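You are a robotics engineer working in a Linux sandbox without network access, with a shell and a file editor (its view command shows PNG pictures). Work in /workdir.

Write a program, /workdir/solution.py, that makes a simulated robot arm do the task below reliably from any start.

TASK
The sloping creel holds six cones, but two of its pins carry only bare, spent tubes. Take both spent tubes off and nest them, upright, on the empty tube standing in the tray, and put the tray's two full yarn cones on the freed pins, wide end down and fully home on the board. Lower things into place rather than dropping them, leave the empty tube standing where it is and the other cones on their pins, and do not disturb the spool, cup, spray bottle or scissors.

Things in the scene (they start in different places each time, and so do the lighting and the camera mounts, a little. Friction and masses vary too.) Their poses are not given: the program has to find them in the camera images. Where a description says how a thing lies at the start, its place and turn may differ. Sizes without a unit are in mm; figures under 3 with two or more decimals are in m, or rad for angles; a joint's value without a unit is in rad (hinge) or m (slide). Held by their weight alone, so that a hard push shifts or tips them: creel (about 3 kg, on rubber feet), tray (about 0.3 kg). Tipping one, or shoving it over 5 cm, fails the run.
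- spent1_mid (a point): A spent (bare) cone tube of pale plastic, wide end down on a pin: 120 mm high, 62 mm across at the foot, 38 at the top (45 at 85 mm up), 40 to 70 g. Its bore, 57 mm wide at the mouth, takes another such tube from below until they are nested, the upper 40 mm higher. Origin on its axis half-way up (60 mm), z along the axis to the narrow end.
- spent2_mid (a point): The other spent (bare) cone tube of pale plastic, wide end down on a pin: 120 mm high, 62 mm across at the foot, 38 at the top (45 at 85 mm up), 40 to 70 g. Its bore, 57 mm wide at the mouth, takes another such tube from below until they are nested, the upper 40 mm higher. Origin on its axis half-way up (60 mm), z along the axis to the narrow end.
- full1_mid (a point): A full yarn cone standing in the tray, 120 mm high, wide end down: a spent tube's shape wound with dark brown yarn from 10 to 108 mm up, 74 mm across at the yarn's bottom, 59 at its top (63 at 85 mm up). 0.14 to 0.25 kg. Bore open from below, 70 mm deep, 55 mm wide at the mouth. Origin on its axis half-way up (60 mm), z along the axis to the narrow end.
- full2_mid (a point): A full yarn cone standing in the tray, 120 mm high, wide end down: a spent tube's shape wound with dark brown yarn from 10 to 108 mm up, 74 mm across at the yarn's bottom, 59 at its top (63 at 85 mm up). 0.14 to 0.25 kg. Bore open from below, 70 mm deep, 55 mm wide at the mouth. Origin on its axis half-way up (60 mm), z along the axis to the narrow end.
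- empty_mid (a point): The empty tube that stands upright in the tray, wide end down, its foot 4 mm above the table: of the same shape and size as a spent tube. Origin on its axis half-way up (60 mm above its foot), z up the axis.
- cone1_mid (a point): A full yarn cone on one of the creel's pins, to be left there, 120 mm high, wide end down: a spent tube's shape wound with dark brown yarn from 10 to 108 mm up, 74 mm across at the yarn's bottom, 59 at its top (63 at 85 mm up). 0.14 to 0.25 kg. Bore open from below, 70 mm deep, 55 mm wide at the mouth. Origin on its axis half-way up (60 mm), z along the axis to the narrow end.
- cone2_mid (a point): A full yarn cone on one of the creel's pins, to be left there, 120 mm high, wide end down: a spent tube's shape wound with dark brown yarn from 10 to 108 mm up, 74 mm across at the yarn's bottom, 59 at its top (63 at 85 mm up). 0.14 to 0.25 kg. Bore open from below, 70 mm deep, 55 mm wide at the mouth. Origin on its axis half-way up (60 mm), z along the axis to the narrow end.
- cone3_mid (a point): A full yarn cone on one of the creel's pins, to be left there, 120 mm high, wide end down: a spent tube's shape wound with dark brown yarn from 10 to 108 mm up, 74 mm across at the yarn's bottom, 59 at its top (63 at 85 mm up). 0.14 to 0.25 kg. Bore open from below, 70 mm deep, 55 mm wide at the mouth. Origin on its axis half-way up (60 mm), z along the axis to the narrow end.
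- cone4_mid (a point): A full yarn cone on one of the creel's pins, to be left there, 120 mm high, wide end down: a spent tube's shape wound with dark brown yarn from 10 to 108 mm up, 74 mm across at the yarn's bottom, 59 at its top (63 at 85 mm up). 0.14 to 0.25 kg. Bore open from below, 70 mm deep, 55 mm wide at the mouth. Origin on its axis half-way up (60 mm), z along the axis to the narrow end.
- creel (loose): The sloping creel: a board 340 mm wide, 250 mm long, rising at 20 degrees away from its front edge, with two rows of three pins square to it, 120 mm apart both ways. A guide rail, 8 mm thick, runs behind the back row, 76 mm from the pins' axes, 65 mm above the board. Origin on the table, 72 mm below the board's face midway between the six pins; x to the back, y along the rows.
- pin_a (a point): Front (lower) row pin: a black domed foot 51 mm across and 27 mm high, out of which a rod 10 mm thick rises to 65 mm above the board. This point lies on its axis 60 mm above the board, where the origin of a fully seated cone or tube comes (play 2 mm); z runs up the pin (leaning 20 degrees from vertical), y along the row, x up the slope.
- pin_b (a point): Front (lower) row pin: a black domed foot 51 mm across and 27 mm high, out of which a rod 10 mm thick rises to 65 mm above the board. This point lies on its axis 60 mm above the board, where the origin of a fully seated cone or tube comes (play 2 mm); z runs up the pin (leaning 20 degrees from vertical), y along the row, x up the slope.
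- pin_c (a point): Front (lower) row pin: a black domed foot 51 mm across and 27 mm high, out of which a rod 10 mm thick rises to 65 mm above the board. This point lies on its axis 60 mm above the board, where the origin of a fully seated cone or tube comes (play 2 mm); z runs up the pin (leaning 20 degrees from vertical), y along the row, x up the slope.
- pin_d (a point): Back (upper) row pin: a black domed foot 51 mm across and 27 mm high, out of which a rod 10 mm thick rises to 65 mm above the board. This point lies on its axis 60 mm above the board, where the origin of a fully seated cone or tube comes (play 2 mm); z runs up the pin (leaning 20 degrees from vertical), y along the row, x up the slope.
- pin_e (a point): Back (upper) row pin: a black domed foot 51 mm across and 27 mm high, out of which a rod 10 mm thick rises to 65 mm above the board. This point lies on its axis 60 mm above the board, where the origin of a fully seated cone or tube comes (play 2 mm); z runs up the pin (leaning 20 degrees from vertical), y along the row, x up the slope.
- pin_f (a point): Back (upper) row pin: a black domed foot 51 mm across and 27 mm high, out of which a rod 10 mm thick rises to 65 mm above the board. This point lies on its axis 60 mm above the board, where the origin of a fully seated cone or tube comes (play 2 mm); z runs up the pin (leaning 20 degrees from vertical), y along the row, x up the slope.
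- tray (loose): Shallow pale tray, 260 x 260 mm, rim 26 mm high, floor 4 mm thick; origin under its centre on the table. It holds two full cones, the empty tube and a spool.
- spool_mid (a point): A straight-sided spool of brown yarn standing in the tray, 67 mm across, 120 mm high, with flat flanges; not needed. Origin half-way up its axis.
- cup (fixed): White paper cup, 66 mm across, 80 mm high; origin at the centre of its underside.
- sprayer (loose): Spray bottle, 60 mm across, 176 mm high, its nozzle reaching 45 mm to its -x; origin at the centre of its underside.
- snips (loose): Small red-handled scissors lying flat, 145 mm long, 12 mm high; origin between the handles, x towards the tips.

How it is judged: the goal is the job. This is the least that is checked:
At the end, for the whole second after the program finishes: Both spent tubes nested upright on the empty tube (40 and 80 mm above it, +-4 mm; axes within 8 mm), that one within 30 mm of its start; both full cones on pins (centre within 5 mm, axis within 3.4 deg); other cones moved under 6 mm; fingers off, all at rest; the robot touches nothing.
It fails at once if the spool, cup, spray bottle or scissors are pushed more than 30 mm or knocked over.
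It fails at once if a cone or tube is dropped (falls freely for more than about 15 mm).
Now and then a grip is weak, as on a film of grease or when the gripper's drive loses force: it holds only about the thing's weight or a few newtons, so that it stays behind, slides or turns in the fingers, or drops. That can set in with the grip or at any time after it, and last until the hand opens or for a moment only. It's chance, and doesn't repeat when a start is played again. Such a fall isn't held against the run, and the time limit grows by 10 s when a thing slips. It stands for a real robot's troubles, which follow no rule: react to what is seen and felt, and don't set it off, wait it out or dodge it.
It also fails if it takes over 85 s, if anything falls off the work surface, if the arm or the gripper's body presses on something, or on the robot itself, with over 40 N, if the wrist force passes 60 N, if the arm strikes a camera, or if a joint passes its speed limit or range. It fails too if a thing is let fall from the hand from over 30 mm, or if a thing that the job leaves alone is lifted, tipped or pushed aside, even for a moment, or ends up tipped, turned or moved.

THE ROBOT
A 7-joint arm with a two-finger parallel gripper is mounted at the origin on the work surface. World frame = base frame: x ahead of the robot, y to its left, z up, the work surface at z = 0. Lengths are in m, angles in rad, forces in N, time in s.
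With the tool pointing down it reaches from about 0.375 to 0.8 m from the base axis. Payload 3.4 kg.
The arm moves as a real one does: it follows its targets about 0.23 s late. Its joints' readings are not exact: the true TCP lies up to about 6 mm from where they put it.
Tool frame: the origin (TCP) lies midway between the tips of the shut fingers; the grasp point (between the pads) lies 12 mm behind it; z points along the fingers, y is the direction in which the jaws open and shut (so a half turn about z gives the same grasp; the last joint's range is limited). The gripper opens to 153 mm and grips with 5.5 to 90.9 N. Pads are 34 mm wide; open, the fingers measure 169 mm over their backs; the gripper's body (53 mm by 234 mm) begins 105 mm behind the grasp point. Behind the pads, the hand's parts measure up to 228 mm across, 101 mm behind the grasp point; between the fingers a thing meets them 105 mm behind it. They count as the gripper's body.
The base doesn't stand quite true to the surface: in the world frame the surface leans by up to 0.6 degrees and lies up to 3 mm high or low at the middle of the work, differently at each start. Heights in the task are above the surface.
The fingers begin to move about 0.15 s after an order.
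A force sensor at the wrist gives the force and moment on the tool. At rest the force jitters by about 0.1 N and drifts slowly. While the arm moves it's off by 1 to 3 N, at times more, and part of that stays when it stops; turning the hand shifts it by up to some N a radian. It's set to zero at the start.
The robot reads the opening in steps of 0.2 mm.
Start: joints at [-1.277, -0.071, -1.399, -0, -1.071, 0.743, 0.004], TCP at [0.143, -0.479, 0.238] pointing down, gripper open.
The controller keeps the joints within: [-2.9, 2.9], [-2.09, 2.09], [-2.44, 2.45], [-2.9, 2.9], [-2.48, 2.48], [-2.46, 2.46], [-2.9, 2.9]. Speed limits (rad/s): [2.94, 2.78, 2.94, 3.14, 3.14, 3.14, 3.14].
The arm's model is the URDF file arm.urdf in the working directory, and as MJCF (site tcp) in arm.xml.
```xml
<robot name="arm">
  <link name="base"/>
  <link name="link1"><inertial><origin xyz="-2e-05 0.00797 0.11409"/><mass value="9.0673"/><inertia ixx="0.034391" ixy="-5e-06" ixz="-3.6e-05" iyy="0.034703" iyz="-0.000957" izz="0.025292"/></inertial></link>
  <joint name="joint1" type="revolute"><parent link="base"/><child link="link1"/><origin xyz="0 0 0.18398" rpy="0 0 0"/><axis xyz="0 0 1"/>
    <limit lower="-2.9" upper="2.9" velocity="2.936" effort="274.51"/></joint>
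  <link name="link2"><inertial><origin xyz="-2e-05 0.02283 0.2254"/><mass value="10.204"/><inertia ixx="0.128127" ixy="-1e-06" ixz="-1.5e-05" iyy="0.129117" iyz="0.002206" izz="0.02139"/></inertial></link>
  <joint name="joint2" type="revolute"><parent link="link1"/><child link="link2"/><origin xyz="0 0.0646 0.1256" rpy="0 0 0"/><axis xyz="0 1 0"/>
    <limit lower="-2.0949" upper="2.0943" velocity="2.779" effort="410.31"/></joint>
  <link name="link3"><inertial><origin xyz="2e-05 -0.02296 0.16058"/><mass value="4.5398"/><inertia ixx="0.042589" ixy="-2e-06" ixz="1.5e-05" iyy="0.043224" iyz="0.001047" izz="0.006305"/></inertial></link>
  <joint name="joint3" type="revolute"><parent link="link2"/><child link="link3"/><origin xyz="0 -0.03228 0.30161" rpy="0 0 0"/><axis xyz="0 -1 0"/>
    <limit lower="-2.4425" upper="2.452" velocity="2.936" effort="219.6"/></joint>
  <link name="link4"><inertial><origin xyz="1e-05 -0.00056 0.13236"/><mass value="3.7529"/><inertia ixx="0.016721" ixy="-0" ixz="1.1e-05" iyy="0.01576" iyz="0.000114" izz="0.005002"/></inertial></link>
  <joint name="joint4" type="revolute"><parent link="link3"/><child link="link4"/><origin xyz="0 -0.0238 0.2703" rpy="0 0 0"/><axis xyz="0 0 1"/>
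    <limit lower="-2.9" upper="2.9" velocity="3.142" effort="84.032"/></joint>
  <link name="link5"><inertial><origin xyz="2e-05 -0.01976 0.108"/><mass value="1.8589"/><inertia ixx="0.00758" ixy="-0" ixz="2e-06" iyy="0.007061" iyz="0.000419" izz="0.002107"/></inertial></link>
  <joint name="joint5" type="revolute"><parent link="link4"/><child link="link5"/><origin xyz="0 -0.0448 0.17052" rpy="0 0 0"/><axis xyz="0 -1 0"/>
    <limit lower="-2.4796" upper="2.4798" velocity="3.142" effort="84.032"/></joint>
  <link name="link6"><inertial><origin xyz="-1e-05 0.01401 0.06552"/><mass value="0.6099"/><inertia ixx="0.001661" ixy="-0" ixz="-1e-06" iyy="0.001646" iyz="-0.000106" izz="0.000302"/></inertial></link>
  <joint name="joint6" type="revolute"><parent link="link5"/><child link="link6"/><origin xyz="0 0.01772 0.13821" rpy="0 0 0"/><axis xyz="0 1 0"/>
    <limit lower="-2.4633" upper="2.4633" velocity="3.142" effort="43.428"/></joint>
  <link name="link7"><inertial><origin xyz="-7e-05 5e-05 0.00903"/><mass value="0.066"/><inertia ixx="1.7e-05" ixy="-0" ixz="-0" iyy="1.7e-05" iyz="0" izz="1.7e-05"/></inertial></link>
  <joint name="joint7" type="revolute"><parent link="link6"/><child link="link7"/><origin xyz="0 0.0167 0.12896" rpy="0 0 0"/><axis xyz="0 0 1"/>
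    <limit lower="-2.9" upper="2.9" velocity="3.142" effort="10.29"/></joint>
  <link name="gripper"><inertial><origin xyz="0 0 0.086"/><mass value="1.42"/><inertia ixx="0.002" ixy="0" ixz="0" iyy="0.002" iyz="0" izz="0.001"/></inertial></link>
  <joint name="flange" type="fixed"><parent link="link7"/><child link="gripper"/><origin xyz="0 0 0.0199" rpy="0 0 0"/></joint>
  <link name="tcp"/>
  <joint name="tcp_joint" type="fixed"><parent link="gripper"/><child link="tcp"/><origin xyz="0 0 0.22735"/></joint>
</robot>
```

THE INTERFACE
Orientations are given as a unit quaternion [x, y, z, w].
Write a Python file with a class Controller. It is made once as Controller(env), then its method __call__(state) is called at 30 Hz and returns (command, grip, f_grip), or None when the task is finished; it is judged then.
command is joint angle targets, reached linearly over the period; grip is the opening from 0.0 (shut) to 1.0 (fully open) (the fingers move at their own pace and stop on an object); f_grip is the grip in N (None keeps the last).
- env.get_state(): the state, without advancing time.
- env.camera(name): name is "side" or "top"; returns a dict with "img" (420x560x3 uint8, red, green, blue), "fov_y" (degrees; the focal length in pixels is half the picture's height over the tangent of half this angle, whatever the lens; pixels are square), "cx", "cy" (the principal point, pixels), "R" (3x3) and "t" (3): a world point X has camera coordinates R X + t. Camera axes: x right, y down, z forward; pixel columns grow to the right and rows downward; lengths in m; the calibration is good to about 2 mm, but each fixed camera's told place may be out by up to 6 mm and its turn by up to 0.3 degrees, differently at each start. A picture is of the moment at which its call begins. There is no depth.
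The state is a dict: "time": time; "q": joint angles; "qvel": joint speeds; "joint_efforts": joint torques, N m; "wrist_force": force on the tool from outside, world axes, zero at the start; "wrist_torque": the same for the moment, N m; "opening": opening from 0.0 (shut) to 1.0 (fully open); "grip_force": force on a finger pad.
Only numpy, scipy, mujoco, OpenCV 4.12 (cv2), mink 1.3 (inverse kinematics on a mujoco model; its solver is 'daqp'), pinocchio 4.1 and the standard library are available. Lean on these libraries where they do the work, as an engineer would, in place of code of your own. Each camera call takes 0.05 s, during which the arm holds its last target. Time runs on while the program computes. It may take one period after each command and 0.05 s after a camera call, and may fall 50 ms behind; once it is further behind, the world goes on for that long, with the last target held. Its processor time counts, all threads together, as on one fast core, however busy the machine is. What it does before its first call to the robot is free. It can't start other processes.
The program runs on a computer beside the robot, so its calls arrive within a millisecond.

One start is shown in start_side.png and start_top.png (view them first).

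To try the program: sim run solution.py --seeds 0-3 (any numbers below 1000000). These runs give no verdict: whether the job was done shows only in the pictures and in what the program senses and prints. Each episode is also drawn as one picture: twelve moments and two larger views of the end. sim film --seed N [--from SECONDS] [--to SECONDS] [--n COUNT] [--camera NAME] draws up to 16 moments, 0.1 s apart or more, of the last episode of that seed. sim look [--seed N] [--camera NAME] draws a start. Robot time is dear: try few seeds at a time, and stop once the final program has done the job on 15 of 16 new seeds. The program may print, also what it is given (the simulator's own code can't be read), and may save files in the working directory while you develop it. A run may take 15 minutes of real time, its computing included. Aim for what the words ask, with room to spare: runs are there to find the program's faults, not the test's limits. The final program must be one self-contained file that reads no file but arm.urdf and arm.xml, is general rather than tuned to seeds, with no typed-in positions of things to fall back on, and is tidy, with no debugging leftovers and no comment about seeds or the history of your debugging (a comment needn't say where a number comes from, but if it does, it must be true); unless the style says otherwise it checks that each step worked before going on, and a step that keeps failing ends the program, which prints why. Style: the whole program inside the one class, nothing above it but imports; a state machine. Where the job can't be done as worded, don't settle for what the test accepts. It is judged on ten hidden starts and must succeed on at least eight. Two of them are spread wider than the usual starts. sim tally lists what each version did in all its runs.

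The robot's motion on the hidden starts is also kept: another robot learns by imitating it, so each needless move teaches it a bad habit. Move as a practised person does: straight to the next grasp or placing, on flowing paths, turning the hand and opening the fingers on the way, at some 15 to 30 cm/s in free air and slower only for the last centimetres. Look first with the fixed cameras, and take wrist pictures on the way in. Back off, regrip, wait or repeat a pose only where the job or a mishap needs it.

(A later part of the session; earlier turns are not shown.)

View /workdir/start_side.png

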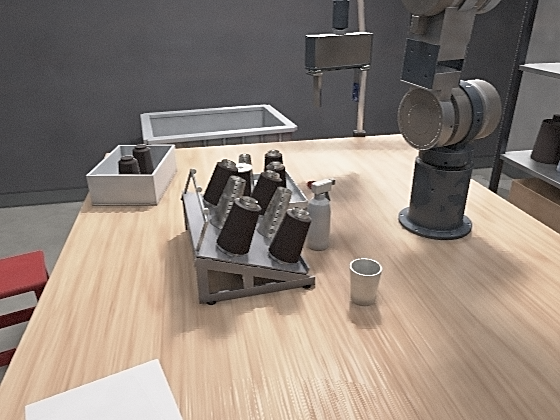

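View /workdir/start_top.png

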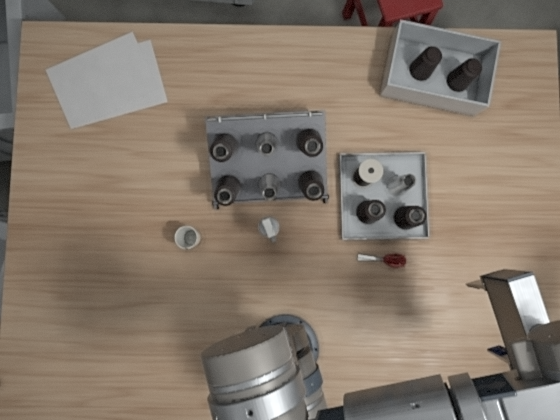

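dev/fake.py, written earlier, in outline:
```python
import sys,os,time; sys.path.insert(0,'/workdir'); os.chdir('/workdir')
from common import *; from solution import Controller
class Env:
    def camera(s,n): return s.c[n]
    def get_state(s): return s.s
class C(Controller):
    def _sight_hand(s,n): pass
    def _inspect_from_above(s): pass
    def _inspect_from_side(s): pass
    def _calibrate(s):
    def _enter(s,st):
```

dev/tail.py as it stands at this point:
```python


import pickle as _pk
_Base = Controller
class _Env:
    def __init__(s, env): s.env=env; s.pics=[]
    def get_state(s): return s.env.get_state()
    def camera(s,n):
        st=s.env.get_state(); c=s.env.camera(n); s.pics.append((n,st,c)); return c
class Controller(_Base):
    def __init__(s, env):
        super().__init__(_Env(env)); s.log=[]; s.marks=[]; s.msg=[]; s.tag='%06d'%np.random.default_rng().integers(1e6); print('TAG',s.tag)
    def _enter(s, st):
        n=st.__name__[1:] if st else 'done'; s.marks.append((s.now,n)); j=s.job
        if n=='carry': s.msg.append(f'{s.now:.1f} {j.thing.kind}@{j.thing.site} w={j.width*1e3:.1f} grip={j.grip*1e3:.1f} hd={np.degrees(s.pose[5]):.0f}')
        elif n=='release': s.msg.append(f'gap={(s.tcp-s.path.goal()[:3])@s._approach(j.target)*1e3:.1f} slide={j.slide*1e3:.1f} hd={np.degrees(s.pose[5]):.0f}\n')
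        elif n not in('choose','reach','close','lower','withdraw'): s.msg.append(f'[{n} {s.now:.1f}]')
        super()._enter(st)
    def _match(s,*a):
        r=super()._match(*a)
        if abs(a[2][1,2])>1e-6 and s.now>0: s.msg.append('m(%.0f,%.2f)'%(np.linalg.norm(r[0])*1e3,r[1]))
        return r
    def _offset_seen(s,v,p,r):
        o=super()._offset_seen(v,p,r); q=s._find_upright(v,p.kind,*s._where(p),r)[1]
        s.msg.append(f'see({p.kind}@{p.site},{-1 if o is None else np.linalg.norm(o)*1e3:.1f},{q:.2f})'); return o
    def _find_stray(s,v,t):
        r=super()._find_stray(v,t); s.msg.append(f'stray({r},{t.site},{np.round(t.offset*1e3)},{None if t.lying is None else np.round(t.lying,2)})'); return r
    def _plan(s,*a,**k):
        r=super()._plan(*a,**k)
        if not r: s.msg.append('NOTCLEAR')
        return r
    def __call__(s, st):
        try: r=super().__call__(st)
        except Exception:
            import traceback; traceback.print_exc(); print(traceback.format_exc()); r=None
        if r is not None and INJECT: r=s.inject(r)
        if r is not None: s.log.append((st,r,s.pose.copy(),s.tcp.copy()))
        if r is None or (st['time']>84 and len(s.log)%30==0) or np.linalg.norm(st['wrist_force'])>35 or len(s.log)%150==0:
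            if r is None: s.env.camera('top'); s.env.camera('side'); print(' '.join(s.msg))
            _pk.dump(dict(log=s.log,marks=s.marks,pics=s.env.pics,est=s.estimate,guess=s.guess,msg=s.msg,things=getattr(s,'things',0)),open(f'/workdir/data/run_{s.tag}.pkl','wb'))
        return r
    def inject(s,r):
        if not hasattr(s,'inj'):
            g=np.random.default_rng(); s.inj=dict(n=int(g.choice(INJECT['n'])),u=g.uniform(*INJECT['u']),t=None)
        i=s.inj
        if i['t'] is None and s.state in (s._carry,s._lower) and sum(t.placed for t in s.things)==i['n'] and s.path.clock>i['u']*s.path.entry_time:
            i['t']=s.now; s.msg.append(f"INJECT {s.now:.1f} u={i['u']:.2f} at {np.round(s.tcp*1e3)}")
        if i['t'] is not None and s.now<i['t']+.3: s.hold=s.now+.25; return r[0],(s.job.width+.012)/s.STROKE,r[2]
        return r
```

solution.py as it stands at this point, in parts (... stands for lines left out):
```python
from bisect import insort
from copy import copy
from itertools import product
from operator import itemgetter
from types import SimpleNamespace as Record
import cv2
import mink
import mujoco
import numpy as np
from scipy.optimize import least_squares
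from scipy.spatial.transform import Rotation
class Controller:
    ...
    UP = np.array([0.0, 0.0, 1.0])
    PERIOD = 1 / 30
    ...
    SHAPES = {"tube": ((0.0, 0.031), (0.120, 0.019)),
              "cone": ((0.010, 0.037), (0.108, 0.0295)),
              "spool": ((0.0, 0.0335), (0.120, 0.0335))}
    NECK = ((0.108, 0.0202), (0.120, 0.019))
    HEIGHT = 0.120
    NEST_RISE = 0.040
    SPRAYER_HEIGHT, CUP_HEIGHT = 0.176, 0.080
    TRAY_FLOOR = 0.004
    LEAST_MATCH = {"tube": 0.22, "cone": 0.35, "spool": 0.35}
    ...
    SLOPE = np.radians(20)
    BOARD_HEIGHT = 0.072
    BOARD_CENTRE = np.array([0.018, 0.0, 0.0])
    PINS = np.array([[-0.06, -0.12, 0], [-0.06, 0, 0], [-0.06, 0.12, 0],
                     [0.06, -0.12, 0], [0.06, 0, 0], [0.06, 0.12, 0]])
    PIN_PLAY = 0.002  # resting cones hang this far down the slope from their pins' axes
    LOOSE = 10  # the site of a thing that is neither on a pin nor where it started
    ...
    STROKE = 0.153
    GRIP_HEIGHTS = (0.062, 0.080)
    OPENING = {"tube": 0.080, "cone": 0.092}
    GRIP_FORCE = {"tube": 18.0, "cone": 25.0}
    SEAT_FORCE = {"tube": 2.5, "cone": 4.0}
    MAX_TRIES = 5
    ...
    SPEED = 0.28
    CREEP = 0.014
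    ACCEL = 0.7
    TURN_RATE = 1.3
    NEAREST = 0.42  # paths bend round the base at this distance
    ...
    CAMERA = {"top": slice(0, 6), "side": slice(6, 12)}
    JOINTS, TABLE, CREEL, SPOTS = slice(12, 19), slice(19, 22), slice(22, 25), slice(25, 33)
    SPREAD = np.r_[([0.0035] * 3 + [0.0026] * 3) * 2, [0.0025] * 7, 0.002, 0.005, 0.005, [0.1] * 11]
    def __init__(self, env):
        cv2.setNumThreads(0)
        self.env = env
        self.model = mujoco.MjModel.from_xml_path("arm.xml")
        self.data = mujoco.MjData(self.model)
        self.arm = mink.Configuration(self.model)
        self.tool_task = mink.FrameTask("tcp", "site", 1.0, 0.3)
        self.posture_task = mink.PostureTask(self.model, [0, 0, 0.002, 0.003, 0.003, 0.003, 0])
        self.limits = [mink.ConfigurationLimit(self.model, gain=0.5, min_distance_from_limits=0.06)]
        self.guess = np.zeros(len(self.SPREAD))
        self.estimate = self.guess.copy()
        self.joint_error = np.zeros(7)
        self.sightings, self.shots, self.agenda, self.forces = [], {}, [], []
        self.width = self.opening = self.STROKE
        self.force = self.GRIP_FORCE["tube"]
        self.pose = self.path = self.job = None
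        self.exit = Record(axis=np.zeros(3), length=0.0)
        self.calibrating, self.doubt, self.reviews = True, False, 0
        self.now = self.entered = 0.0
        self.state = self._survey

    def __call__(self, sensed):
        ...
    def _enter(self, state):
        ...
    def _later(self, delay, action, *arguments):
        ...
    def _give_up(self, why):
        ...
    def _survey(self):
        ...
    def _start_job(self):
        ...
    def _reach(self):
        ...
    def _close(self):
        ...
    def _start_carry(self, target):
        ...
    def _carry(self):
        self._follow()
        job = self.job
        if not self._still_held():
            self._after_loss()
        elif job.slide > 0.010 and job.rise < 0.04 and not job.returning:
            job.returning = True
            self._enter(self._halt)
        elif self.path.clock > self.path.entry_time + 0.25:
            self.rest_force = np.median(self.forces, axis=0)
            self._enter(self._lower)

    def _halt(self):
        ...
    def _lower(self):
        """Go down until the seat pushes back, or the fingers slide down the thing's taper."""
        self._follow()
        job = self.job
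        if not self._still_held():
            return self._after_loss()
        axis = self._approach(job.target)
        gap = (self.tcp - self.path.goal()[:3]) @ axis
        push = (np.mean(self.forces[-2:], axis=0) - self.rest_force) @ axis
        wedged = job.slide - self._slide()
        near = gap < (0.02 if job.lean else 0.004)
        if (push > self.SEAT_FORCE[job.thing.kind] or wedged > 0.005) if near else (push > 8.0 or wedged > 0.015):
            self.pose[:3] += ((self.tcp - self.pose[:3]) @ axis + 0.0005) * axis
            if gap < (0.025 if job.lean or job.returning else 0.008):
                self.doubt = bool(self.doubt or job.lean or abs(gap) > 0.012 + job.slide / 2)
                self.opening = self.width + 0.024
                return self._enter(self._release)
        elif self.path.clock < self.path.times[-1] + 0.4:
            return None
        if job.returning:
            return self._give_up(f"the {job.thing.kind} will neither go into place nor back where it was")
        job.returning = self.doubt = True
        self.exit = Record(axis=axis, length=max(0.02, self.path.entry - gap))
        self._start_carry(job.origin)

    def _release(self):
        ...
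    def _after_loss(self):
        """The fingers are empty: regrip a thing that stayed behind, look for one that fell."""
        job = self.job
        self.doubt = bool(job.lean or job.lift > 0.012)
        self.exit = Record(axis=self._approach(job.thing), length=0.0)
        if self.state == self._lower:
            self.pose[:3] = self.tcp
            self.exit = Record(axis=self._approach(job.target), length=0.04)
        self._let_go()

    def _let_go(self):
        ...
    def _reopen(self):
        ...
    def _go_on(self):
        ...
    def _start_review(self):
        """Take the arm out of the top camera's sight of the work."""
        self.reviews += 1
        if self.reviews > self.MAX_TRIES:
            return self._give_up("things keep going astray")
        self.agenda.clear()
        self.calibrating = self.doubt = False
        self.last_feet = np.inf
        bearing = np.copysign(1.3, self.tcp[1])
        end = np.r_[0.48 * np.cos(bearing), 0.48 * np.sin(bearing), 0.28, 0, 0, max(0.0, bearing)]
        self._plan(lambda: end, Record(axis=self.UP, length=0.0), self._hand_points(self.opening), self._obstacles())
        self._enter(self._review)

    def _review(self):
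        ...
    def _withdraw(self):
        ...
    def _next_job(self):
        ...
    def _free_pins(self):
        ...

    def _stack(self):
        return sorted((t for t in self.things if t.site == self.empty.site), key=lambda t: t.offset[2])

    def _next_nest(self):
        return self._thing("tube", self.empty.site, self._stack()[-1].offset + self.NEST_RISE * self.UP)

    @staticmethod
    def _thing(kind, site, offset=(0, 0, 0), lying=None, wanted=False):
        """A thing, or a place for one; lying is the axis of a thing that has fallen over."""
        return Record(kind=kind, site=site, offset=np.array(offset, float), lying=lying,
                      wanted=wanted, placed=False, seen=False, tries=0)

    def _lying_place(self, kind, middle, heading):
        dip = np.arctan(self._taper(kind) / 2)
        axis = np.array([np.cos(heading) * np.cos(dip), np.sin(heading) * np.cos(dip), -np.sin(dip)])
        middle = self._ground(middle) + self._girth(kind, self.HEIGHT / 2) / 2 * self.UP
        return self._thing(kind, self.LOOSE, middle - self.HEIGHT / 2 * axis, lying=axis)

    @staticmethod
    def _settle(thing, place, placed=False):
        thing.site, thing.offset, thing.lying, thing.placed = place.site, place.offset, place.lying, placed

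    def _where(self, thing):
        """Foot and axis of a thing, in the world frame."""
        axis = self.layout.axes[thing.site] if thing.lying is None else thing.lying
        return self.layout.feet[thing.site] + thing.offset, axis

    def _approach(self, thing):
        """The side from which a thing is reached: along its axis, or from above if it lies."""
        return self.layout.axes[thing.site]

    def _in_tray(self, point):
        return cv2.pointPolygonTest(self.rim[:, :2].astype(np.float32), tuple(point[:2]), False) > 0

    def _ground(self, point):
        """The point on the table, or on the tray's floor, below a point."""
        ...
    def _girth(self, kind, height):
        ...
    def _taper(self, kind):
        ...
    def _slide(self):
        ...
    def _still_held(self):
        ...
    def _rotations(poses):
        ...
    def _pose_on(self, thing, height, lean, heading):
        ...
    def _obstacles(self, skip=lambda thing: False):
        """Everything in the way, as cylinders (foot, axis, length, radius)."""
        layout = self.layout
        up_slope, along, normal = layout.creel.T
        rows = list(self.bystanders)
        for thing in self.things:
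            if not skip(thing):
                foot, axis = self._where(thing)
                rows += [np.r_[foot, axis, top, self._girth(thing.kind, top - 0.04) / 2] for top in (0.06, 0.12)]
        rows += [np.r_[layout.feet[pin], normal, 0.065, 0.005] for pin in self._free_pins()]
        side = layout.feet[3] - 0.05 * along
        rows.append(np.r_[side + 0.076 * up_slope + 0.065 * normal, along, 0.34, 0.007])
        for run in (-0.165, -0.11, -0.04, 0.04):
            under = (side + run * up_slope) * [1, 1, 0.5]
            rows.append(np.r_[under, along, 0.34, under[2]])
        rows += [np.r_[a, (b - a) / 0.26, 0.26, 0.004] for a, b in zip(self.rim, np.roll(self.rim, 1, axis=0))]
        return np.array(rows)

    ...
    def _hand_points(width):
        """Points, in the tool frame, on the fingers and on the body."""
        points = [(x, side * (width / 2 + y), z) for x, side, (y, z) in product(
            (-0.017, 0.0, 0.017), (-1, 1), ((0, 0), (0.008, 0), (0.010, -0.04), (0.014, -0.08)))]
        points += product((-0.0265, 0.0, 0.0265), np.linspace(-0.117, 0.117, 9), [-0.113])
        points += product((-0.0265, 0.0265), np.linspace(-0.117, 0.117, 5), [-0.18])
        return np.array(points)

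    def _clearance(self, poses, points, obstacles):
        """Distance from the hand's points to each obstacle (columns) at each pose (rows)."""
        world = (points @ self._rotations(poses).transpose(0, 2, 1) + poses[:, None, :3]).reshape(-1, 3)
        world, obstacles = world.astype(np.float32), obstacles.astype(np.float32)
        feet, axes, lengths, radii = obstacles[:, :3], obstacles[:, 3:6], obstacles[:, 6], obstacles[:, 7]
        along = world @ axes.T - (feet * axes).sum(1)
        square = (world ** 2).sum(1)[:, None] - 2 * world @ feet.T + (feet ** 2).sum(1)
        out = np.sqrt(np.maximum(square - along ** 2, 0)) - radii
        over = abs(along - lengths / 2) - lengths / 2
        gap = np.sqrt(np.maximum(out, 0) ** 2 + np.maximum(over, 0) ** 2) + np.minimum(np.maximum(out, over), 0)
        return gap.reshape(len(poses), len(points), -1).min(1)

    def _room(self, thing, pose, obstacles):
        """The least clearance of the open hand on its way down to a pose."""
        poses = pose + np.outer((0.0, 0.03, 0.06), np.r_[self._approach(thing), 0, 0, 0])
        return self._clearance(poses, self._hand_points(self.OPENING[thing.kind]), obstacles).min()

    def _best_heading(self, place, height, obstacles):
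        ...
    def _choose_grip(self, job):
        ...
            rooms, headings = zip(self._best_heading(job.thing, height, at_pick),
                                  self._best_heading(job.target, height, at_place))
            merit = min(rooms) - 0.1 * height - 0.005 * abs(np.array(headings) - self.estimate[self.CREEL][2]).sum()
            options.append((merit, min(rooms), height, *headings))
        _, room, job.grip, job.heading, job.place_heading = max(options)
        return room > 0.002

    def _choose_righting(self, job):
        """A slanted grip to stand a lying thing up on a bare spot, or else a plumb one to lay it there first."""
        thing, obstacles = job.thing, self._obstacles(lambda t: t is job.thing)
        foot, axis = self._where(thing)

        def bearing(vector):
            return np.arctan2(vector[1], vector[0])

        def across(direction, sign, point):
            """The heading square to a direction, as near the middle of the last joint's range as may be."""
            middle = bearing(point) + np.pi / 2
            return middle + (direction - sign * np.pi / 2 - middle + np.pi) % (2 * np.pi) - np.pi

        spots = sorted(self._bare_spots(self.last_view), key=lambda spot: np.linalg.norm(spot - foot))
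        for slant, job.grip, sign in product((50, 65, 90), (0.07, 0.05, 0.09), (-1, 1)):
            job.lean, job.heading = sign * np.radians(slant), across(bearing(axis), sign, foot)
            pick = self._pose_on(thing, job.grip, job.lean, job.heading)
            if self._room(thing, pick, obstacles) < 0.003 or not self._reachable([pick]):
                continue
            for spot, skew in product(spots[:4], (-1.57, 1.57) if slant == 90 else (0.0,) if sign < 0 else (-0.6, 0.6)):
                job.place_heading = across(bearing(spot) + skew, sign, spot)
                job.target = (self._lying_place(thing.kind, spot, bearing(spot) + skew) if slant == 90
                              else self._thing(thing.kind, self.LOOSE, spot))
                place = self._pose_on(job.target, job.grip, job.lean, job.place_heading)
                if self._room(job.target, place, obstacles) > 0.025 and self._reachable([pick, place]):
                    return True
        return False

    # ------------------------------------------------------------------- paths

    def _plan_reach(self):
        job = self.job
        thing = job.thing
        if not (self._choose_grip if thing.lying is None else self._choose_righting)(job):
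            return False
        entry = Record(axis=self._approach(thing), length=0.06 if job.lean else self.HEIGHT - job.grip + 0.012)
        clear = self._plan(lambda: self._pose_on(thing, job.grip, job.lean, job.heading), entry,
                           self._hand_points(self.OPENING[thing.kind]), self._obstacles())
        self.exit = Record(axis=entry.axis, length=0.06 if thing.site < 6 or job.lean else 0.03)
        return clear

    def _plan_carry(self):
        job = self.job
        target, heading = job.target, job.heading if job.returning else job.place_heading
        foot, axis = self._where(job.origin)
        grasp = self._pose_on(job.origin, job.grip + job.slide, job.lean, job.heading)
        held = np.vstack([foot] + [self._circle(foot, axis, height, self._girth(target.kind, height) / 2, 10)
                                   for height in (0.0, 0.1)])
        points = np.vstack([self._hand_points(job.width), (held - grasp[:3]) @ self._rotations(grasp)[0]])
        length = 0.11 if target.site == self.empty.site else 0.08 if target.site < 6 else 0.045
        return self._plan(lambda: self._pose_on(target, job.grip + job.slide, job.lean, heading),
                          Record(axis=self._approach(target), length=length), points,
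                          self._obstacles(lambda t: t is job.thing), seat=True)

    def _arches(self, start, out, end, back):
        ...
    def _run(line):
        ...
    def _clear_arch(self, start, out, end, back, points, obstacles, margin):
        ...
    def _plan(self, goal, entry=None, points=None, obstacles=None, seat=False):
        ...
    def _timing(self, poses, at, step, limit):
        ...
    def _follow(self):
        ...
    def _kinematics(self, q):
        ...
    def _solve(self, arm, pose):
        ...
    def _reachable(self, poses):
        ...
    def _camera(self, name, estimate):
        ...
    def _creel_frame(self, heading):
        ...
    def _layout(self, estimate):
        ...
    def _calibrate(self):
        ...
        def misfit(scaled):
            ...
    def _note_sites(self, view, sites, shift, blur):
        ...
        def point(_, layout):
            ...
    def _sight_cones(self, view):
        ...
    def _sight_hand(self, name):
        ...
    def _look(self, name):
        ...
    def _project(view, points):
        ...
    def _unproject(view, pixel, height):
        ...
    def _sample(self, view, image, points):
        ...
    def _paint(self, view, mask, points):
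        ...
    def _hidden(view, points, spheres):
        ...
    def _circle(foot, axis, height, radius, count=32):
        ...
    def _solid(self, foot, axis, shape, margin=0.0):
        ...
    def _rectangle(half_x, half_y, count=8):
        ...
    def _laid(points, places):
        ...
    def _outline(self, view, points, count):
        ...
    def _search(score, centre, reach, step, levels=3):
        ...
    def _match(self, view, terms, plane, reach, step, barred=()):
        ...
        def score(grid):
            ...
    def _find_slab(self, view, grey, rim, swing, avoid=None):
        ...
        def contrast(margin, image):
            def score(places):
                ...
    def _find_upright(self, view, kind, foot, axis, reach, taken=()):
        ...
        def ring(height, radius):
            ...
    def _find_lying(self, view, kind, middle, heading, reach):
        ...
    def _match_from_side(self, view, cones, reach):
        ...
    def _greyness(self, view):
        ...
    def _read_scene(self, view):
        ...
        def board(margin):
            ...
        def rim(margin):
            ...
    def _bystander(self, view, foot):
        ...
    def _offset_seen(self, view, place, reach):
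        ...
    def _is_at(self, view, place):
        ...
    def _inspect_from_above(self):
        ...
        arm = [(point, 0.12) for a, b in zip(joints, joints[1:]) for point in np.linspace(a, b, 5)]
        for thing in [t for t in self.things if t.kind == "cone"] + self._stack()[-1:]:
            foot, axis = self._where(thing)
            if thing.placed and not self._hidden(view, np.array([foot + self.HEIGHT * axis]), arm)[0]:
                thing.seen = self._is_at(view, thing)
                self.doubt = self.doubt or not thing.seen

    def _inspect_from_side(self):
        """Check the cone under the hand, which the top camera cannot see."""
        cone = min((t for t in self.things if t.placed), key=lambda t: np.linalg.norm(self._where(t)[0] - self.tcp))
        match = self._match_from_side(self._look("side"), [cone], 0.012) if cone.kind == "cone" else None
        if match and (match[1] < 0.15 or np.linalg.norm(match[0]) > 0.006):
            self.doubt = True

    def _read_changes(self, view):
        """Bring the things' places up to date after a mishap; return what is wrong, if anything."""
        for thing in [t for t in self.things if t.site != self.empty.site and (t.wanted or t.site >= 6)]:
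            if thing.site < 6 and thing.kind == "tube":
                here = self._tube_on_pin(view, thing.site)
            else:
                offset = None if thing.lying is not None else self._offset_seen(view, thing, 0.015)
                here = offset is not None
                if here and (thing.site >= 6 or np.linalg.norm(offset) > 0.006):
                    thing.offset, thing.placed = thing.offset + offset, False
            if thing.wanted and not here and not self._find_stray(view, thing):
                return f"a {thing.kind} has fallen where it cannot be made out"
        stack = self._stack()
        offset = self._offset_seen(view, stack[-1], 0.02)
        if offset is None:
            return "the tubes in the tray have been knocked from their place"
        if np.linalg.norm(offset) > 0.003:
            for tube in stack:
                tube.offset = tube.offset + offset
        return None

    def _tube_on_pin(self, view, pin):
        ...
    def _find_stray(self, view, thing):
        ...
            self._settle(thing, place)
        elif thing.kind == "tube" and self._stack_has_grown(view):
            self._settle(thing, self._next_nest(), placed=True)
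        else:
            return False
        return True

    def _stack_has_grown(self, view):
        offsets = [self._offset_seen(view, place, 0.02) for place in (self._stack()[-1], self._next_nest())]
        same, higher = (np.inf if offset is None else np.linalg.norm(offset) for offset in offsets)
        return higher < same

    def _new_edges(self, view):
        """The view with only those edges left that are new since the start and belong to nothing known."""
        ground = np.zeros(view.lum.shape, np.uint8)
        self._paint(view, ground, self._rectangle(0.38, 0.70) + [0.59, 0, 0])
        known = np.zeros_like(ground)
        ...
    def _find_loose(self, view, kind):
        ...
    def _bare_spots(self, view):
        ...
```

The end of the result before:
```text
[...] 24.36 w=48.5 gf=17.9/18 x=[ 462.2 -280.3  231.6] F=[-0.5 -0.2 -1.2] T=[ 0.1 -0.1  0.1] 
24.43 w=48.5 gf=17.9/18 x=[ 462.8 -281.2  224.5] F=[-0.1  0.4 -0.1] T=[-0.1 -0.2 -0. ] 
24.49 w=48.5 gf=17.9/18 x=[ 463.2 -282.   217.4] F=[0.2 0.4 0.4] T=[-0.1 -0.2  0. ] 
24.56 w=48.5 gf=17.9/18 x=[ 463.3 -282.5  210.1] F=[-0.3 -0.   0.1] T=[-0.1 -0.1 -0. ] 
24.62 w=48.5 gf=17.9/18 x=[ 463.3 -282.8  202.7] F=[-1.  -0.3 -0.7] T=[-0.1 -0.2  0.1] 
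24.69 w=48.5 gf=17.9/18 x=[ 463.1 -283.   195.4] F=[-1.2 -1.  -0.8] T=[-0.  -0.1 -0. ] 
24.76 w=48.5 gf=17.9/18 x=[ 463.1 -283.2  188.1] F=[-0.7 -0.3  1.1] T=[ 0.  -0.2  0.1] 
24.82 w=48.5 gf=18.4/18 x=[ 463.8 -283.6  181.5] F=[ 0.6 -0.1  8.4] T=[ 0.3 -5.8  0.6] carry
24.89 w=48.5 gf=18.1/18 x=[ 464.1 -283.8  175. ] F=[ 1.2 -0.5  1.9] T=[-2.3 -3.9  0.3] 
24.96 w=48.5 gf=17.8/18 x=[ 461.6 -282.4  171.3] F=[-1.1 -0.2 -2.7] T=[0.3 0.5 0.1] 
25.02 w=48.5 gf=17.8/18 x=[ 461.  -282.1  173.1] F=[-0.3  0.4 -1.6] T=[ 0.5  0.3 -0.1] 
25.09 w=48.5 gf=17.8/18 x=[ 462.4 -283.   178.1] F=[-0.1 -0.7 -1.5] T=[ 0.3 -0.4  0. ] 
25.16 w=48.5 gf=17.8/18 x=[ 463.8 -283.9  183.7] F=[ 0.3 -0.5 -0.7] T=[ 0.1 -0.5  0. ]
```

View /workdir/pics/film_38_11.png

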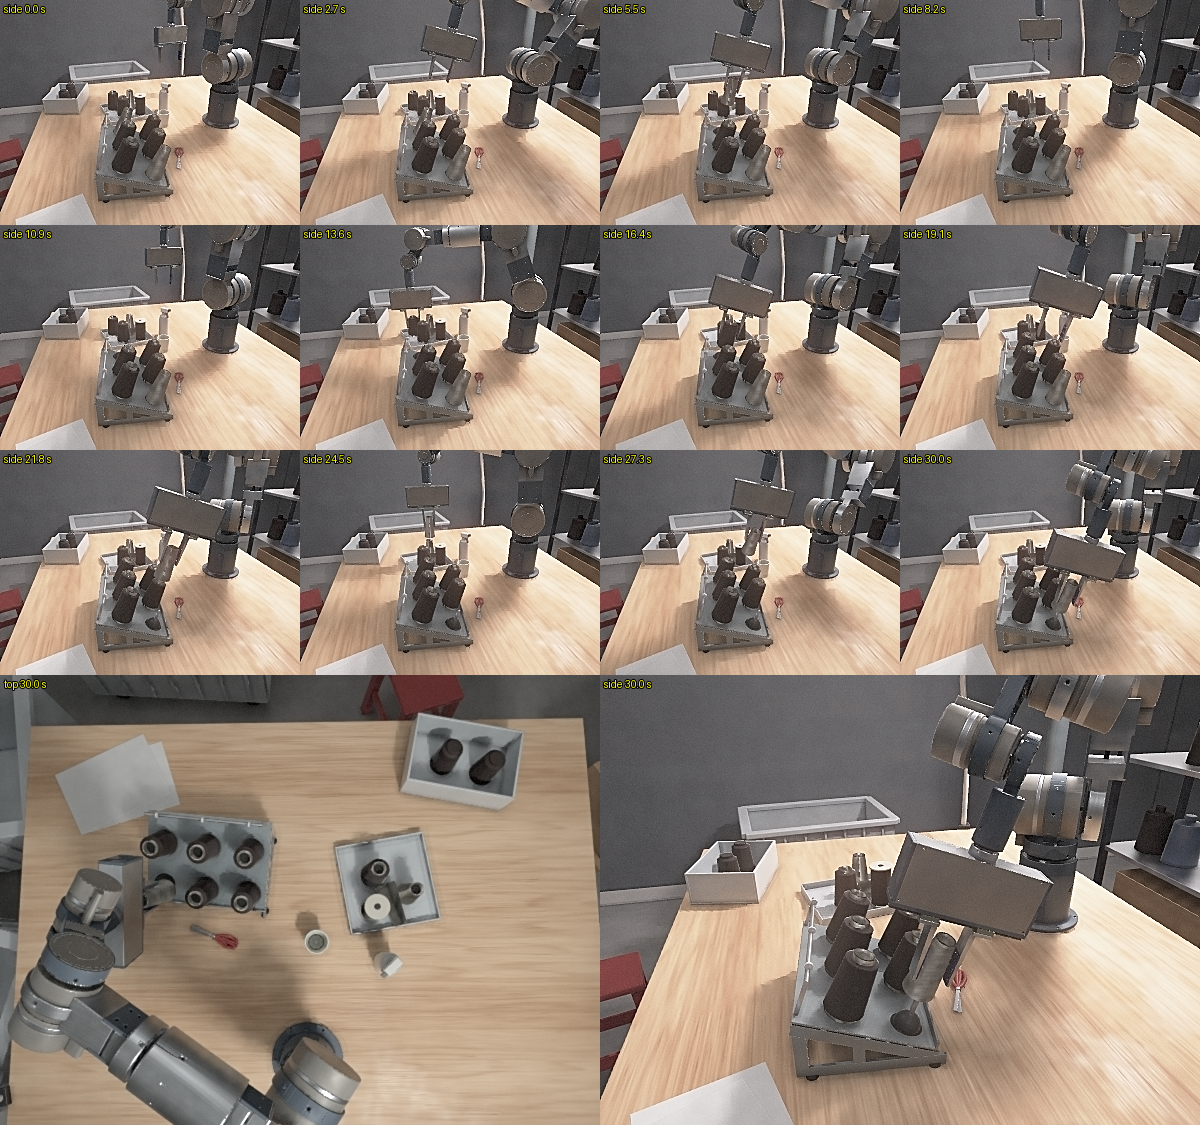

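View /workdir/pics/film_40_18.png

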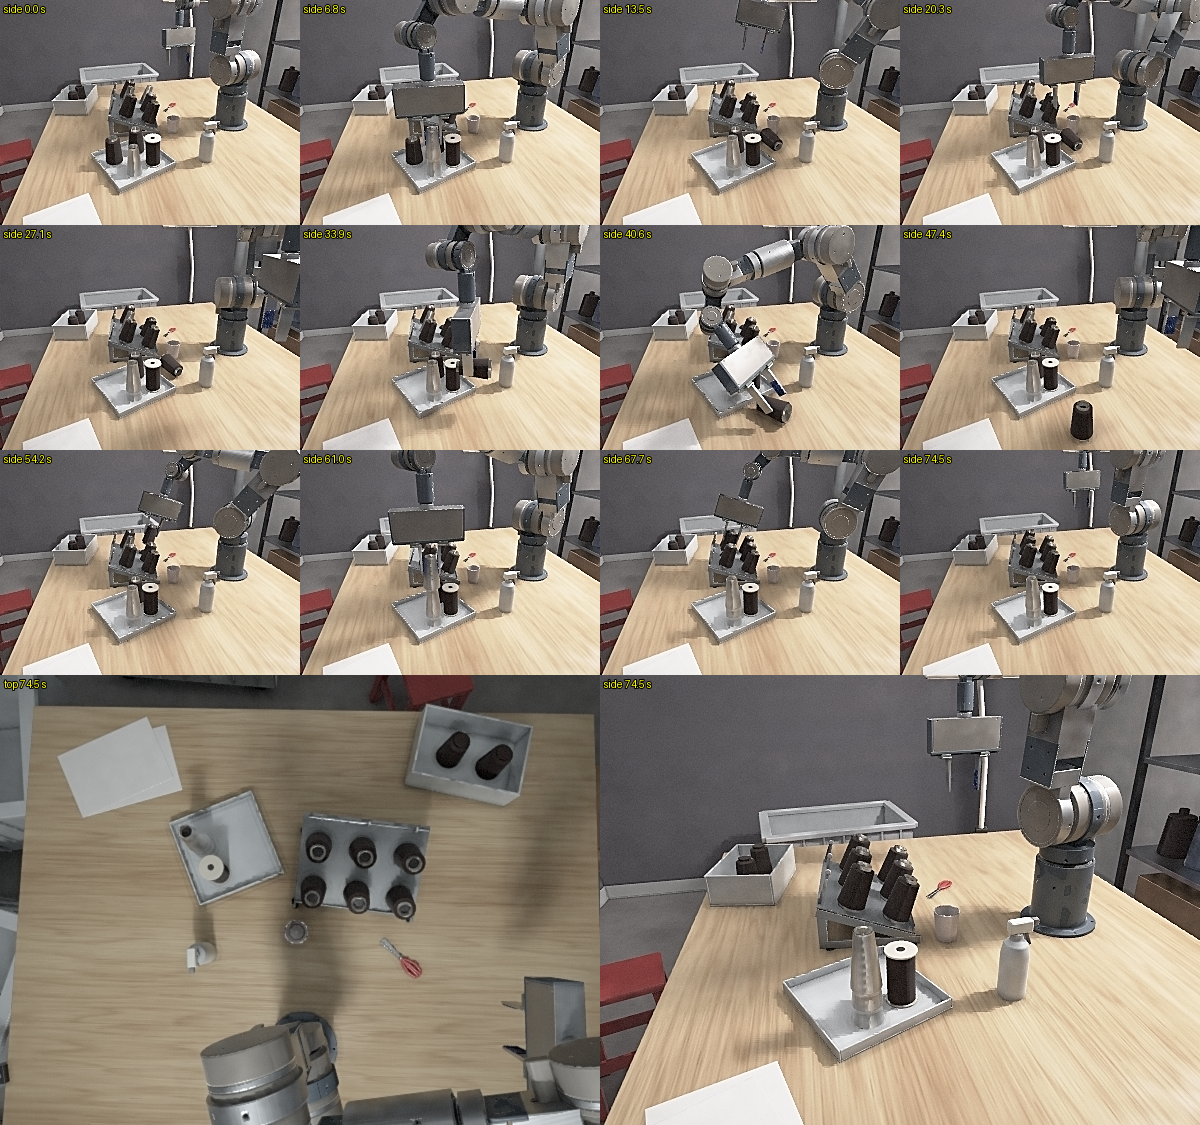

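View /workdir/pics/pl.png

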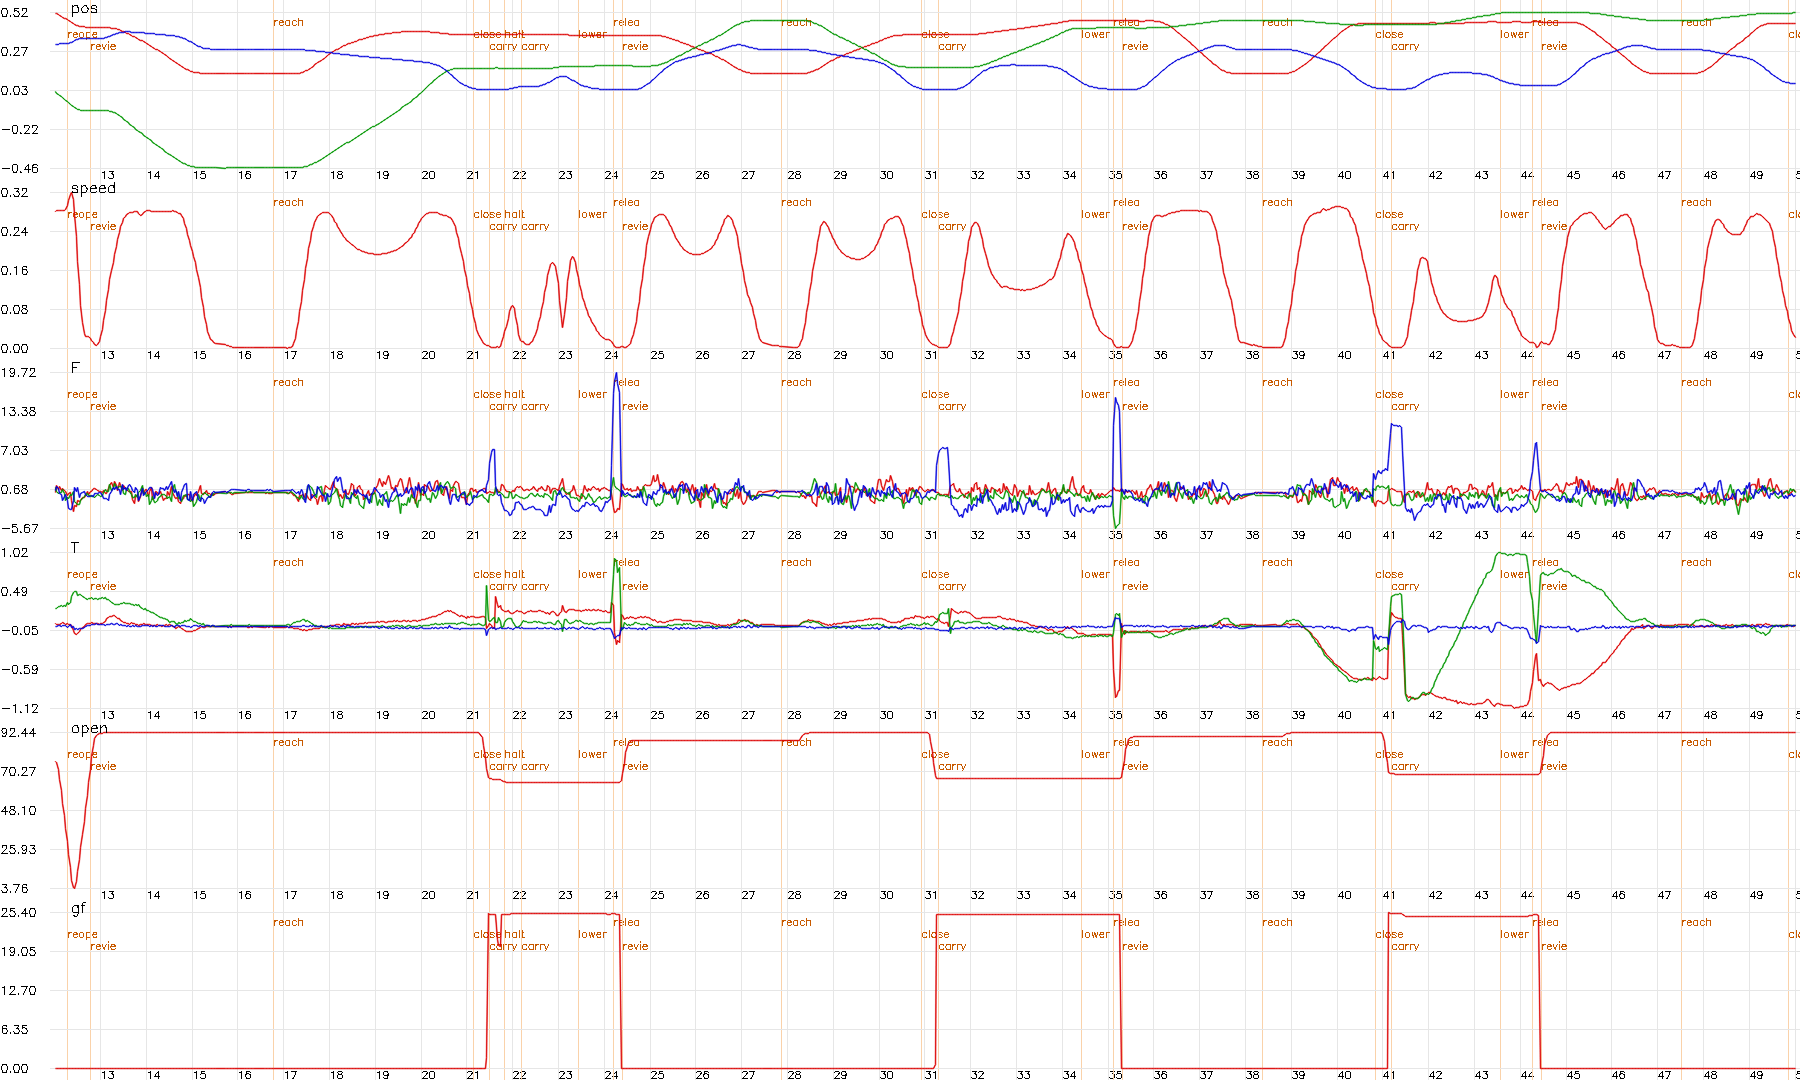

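```bash
cd /workdir; python3 - <<'E'
s=open('solution.py').read()
def rep(a,b):
    global s
    assert s.count(a)>=1,a
    s=s.replace(a,b)
def block(start,end,new):
    global s
    a=s.index(start); b=s.index(end,a); s=s[:a]+new+s[b:]
block("    @staticmethod\n    def _hand_points","    def _clearance(",'''    @staticmethod
    def _hand_points(width, leaning=False):
        """Points, in the tool frame, on the fingers and under the body; if it leans, on its flanks and wrist too."""
        points = [(x, side * (width / 2 + y), z) for x, side, (y, z) in product(
            (-0.017, 0.0, 0.017), (-1, 1), ((0, 0), (0.008, 0), (0.010, -0.04), (0.014, -0.08)))]
        across = np.linspace(-0.117, 0.117, 9)
        points += product((-0.0265, 0.0, 0.0265), across, [-0.113])
        if leaning:
            points += product((-0.0265, 0.0265), across, np.linspace(-0.135, -0.22, 5))
            points += product((-0.035, 0.035), (-0.025, 0.025), (-0.26, -0.30, -0.34))
        return np.array(points)

''')
rep("def _room(self, thing, pose, obstacles):","def _room(self, thing, pose, obstacles, leaning=False):")
rep("self._hand_points(self.OPENING[thing.kind]), obstacles).min()","self._hand_points(self.OPENING[thing.kind], leaning), obstacles).min()")
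rep("self._hand_points(self.OPENING[thing.kind]), self._obstacles())","self._hand_points(self.OPENING[thing.kind], job.lean), self._obstacles())")
rep("        points = np.vstack([self._hand_points(job.width), (held - grasp[:3]) @ self._rotations(grasp)[0]])","        points = np.vstack([self._hand_points(job.width, job.lean), (held - grasp[:3]) @ self._rotations(grasp)[0]])")
rep("        self._plan(lambda: end, Record(axis=self.UP, length=0.0), self._hand_points(self.opening), self._obstacles())","        self._plan(lambda: end, Record(axis=self.UP, length=0.0), self._hand_points(self.opening, True),\n                   self._obstacles())")
rep('''        rows.append(np.r_[side + 0.076 * up_slope + 0.065 * normal, along, 0.34, 0.007])
''','''        for run, height, radius in ((0.076, 0.065, 0.007), (0.076, 0.03, 0.007), (0.075, -0.008, 0.012)):
            rows.append(np.r_[side + run * up_slope + height * normal, along, 0.34, radius])  # rail, posts, edge
''')
rep("            rows.append(np.r_[under, along, 0.34, under[2]])\n","            rows.append(np.r_[under, along, 0.34, under[2]])  # the frame under the board\n")
block("    def _choose_righting(","    # ------------------------------------------------------------------- paths",'''    def _choose_righting(self, job):
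        """A slanted grip to stand a lying thing up on a bare spot, or else a plumb one to lay it there first."""
        thing, obstacles = job.thing, self._obstacles(lambda t: t is job.thing)
        foot, axis = self._where(thing)
        spots = sorted(self._bare_spots(self.last_view), key=lambda spot: np.linalg.norm(spot - foot))

        def bearing(vector):
            return np.arctan2(vector[1], vector[0])

        def across(direction, sign, point):
            """The heading square to a direction, as near the middle of the last joint's range as may be."""
            middle = bearing(point) + np.pi / 2
            return middle + (direction - sign * np.pi / 2 - middle + np.pi) % (2 * np.pi) - np.pi

        def roomy(place, lean, heading, room):
            return self._room(place, self._pose_on(place, job.grip, lean, heading), obstacles, True) > room

        for room, slant, job.grip, sign in product((0.012, 0.004), (50, 65, 90), (0.07, 0.05, 0.09), (-1, 1)):
            job.lean, job.heading = sign * np.radians(slant), across(bearing(axis), sign, foot)
            pick = self._pose_on(thing, job.grip, job.lean, job.heading)
            if not (roomy(thing, job.lean, job.heading, room) and self._reachable([pick])):
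                continue
            skews = (-np.pi / 2, np.pi / 2) if slant == 90 else (0.0,) if sign < 0 else (-0.6, 0.6)
            for spot, skew in product(spots, skews):
                heading = job.place_heading = across(bearing(spot) + skew, sign, spot)
                job.target = (self._lying_place(thing.kind, spot, bearing(spot) + skew) if slant == 90
                              else self._thing(thing.kind, self.LOOSE, spot))
                if (roomy(job.target, sign * np.radians(50), heading, 0.025)
                        and roomy(job.target, job.lean, heading, 0.025)
                        and self._reachable([pick, self._pose_on(job.target, job.grip, job.lean, heading)])):
                    return True
        return False

''')
rep('''        job = self.job
        end = self.SHAPES''','''        job = self.job
        if job.lean:
            return 0.0  # a lying thing rolls in the fingers, which changes their opening too
        end = self.SHAPES''')
rep('''        self.exit = Record(axis=self._approach(job.thing), length=0.0)
        if self.state''','''        self.lost_at = self.tcp.copy()
        self.exit = Record(axis=self._approach(job.thing), length=0.0)
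        if self.state''')
rep("        self.calibrating, self.doubt, self.reviews = True, False, 0\n","        self.calibrating, self.doubt, self.reviews = True, False, 0\n        self.lost_at = np.zeros(3)\n")
rep('''    def _stack_has_grown(self, view):
''','''    def _stack_has_grown(self, view):
        """Whether a tube lost over the stack has come down on it."""
        if np.linalg.norm((self.lost_at - self._where(self.empty)[0])[:2]) > 0.04:
            return False
''')
rep("thing.site, thing.offset, thing.lying, thing.placed = place.site, place.offset, place.lying, placed","thing.site, thing.lying, thing.placed = place.site, place.lying, placed\n        thing.offset = place.offset if place.site >= 6 else np.zeros(3)")
block("    def _inspect_from_side(","    def _read_changes(",'''    def _inspect_from_side(self):
        """Check the cone under the hand, which the top camera cannot see, against those left on their pins."""
        thing = self.job_done
        if thing.kind == "cone":
            view = self._look("side")
            own = self._match_from_side(view, [thing], 0.012)
            rest = self._match_from_side(view, [t for t in self.things if t.site < 6 and not t.wanted], 0.012)
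            if own and rest and (own[1] < 0.15 or np.linalg.norm(own[0] - rest[0]) > 0.006):
                self.doubt = True

''')
rep("        thing = self.job_done\n","        thing = min((t for t in self.things if t.placed), key=lambda t: np.linalg.norm(self._where(t)[0] - self.tcp))\n")
open('solution.py','w').write(s)
t=open('dev/tail.py').read().replace("s.msg.append('m(%.0f,%.2f)'%(np.linalg.norm(r[0])*1e3,r[1]))","s.msg.append('m(%.0f,%.2f)'%(np.linalg.norm(r[0])*1e3,r[1]) if s.state!=s._withdraw else f'side({np.round(r[0]*1e3,1)},{r[1]:.2f})')")
open('dev/tail.py','w').write(t)
E
cd dev; python3 rec.py | grep -v peak; cat > wide.py <<'E'
from fake import *
rng=np.random.default_rng(1)
for k in range(16):
    d=rng.uniform([-.09,-.06],[.09,.06]); e=rng.uniform(-.25,.25)
    def move(c):
        sg=np.sign(c.estimate[23]); dd=np.r_[d[0],abs(d[1])*sg]
        c.estimate[22:24]+=dd; c.estimate[24]+=e; tt=np.r_[rng.uniform(-.07,.07),-sg*rng.uniform(0,.06)]
        c.estimate[25:]+=np.tile(tt,4); c.rim[:,:2]+=tt
        for b in c.bystanders: b[0]+=min(dd[0],tt[0])-.02
        c.layout=c._layout(c.estimate); print('  creel',c.estimate[22:25],'tray',c.rim.mean(0)[:2])
    run(k,move)
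E
python3 wide.py
```

```text
11
    None 10 False [ 0.49 -0.47  0.03] [ 0.13  0.99 -0.1 ] 0.49
    plan True [ 65.    -7.5  181.19] 0.05 [ 0.4  -0.55 -0.  ] 0.06
12
    None 10 False [ 0.43 -0.02  0.03] [ 0.13 -0.99 -0.1 ] 0.46
    plan False [ 90.  187.5   0. ] 0.09 [0.   0.   0.04] 0.02
13
    None 10 False [ 0.82 -0.1   0.03] [-0.76  0.64 -0.1 ] 0.48
    plan True [-50.   230.   132.97] 0.07 [ 0.5   0.46 -0.  ] 0.07
14
    a tube has fallen where it cannot be made out 10 False [0. 0. 0.] None 0.47
    plan True [0.   5.12 5.12] 0.062 [0.   0.   0.04] 0.00
15
    None 10 False [ 0.48 -0.11  0.03] [ 0.09  0.99 -0.08] 0.34
    plan True [-90.   175.   -42.97] 0.07 [ 0.49 -0.38  0.03] 0.14
16
    None 10 False [0.54 0.11 0.04] [-1.    0.   -0.08] 0.33
    plan False [90. 90.  0.] 0.09 [ 0. -0.  0.] 0.02
17
    None 7 False [0.01 0.01 0.  ] None 0.02
    plan True [ 0.   -1.79 -1.79] 0.062 [ 0. -0.  0.] 0.01
18
    None 10 False [0.44 0.16 0.04] [-1.    0.04 -0.08] 0.39
    plan True [-90.   267.5  222.97] 0.07 [0.49 0.38 0.04] 0.10
  creel [ 0.55  0.22 -0.3 ] tray [ 0.53 -0.25]
0 T=28.1 len=4.63 zmax=0.33 cpu [0.01 0.09 0.97] ik=0.0 q3=-2.15 q7=2.47 v=1.3 0:62/-17 >-17 8:62/-17 >-17 4:62/-17 >-17 7:62/-17 >-17
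  creel [ 0.51 -0.2   0.06] tray [0.59 0.32]
1 T=30.1 len=5.23 zmax=0.33 cpu [0.1  0.12 1.  ] ik=0.0 q3=-1.86 q7=2.05 v=1.0 0:62/13 >3 8:62/3 >13 3:62/3 >3 7:62/3 >3
  creel [ 0.61  0.22 -0.18] tray [ 0.61 -0.31]
2 T=29.6 len=5.06 zmax=0.32 cpu [0.05 0.07 1.  ] ik=0.0 q3=-2.02 q7=2.25 v=1.2 0:62/-10 >-10 7:62/-10 >-10 4:62/-10 >-10 8:62/-10 >-10
  creel [ 0.52 -0.16 -0.03] tray [0.43 0.25]
3 T=26.3 len=4.16 zmax=0.29 cpu [0.02 0.04 1.02] ik=0.0 q3=-2.26 q7=2.30 v=1.1 4:62/-2 >-2 7:62/-2 >-2 2:62/-2 >-2 8:62/-2 >-2
  creel [ 0.63  0.16 -0.11] tray [ 0.51 -0.32]
4 T=30.3 len=5.29 zmax=0.33 cpu [0.07 0.12 1.04] ik=0.0 q3=-1.76 q7=2.39 v=0.9 4:62/-6 >-6 8:62/-6 >-6 2:62/-6 >-6 7:62/-6 >-6
  creel [ 0.62 -0.17 -0.17] tray [0.43 0.31]
5 T=29.5 len=5.06 zmax=0.35 cpu [0.06 0.14 0.97] ik=0.0 q3=-1.81 q7=2.40 v=0.9 0:62/-9 >-9 8:62/-9 >-9 3:62/-9 >-9 7:62/-9 >-9
  creel [0.58 0.21 0.04] tray [ 0.55 -0.32]
6 T=27.8 len=4.55 zmax=0.30 cpu [0.04 0.07 1.  ] ik=0.0 q3=-2.08 q7=1.79 v=1.1 0:62/2 >2 8:62/2 >2 3:62/2 >2 7:62/2 >2
  creel [ 0.7  -0.13 -0.05] tray [0.43 0.3 ]
7 T=30.0 len=5.17 zmax=0.40 cpu [0.05 0.17 1.05] ik=0.0 q3=-1.74 q7=2.52 v=1.0 0:62/-3 >-3 8:62/-3 >-3 3:62/-3 >-3 7:62/-13 >-3
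  creel [0.53 0.16 0.11] tray [ 0.55 -0.31]
8 T=25.9 len=4.02 zmax=0.30 cpu [0.02 0.02 1.19] ik=0.0 q3=-2.22 q7=1.53 v=1.2 0:62/7 >7 7:62/7 >7 3:62/7 >7 8:62/-3 >7
  creel [ 0.57 -0.16  0.19] tray [0.51 0.29]
9 T=28.1 len=4.67 zmax=0.33 cpu [0.08 0.12 1.07] ik=0.0 q3=-1.98 q7=2.17 v=1.0 1:62/11 >11 7:62/1 >11 4:62/11 >11 8:62/11 >11
  creel [ 0.54  0.21 -0.24] tray [ 0.63 -0.21]
10 T=31.6 len=5.62 zmax=0.33 cpu [0.14 0.21 1.03] ik=0.0 q3=-1.88 q7=2.72 v=1.1 2:62/-14 >-14 8:62/-14 >-14 5:62/-14 >-14 7:62/-14 >-14
  creel [0.46 0.32 0.07] tray [ 0.54 -0.26]
11 T=32.1 len=5.76 zmax=0.33 cpu [0.1  0.13 1.01] ik=0.0 q3=-1.93 q7=2.68 v=1.0 3:62/4 >4 7:62/4 >4 2:62/4 >4 8:62/-6 >4
  creel [ 0.55 -0.19 -0.  ] tray [0.48 0.3 ]
12 T=27.4 len=4.48 zmax=0.30 cpu [0.05 0.07 0.9 ] ik=0.0 q3=-2.07 q7=2.40 v=1.0 1:62/-0 >-0 8:62/-0 >-0 5:62/-0 >-0 7:62/-20 >-0
  creel [ 0.45 -0.32  0.01] tray [0.62 0.23]
13 T=30.4 len=5.34 zmax=0.35 cpu [0.08 0.11 1.09] ik=0.1 q3=-2.00 q7=1.94 v=1.3 1:62/1 >1 8:62/1 >1 3:62/1 >1 7:62/1 >1
  creel [ 0.47 -0.17  0.29] tray [0.46 0.26]
14 T=26.4 len=4.10 zmax=0.30 cpu [0.02 0.11 1.  ] ik=0.0 q3=-2.38 q7=1.94 v=1.6 2:62/16 >16 8:62/16 >16 5:62/16 >16 7:62/16 >16
  creel [0.45 0.17 0.1 ] tray [ 0.62 -0.26]
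15 T=30.5 len=5.35 zmax=0.34 cpu [0.08 0.16 1.08] ik=0.0 q3=-2.35 q7=2.24 v=1.4 1:62/6 >6 7:62/6 >6 5:62/6 >6 8:62/6 >6
```

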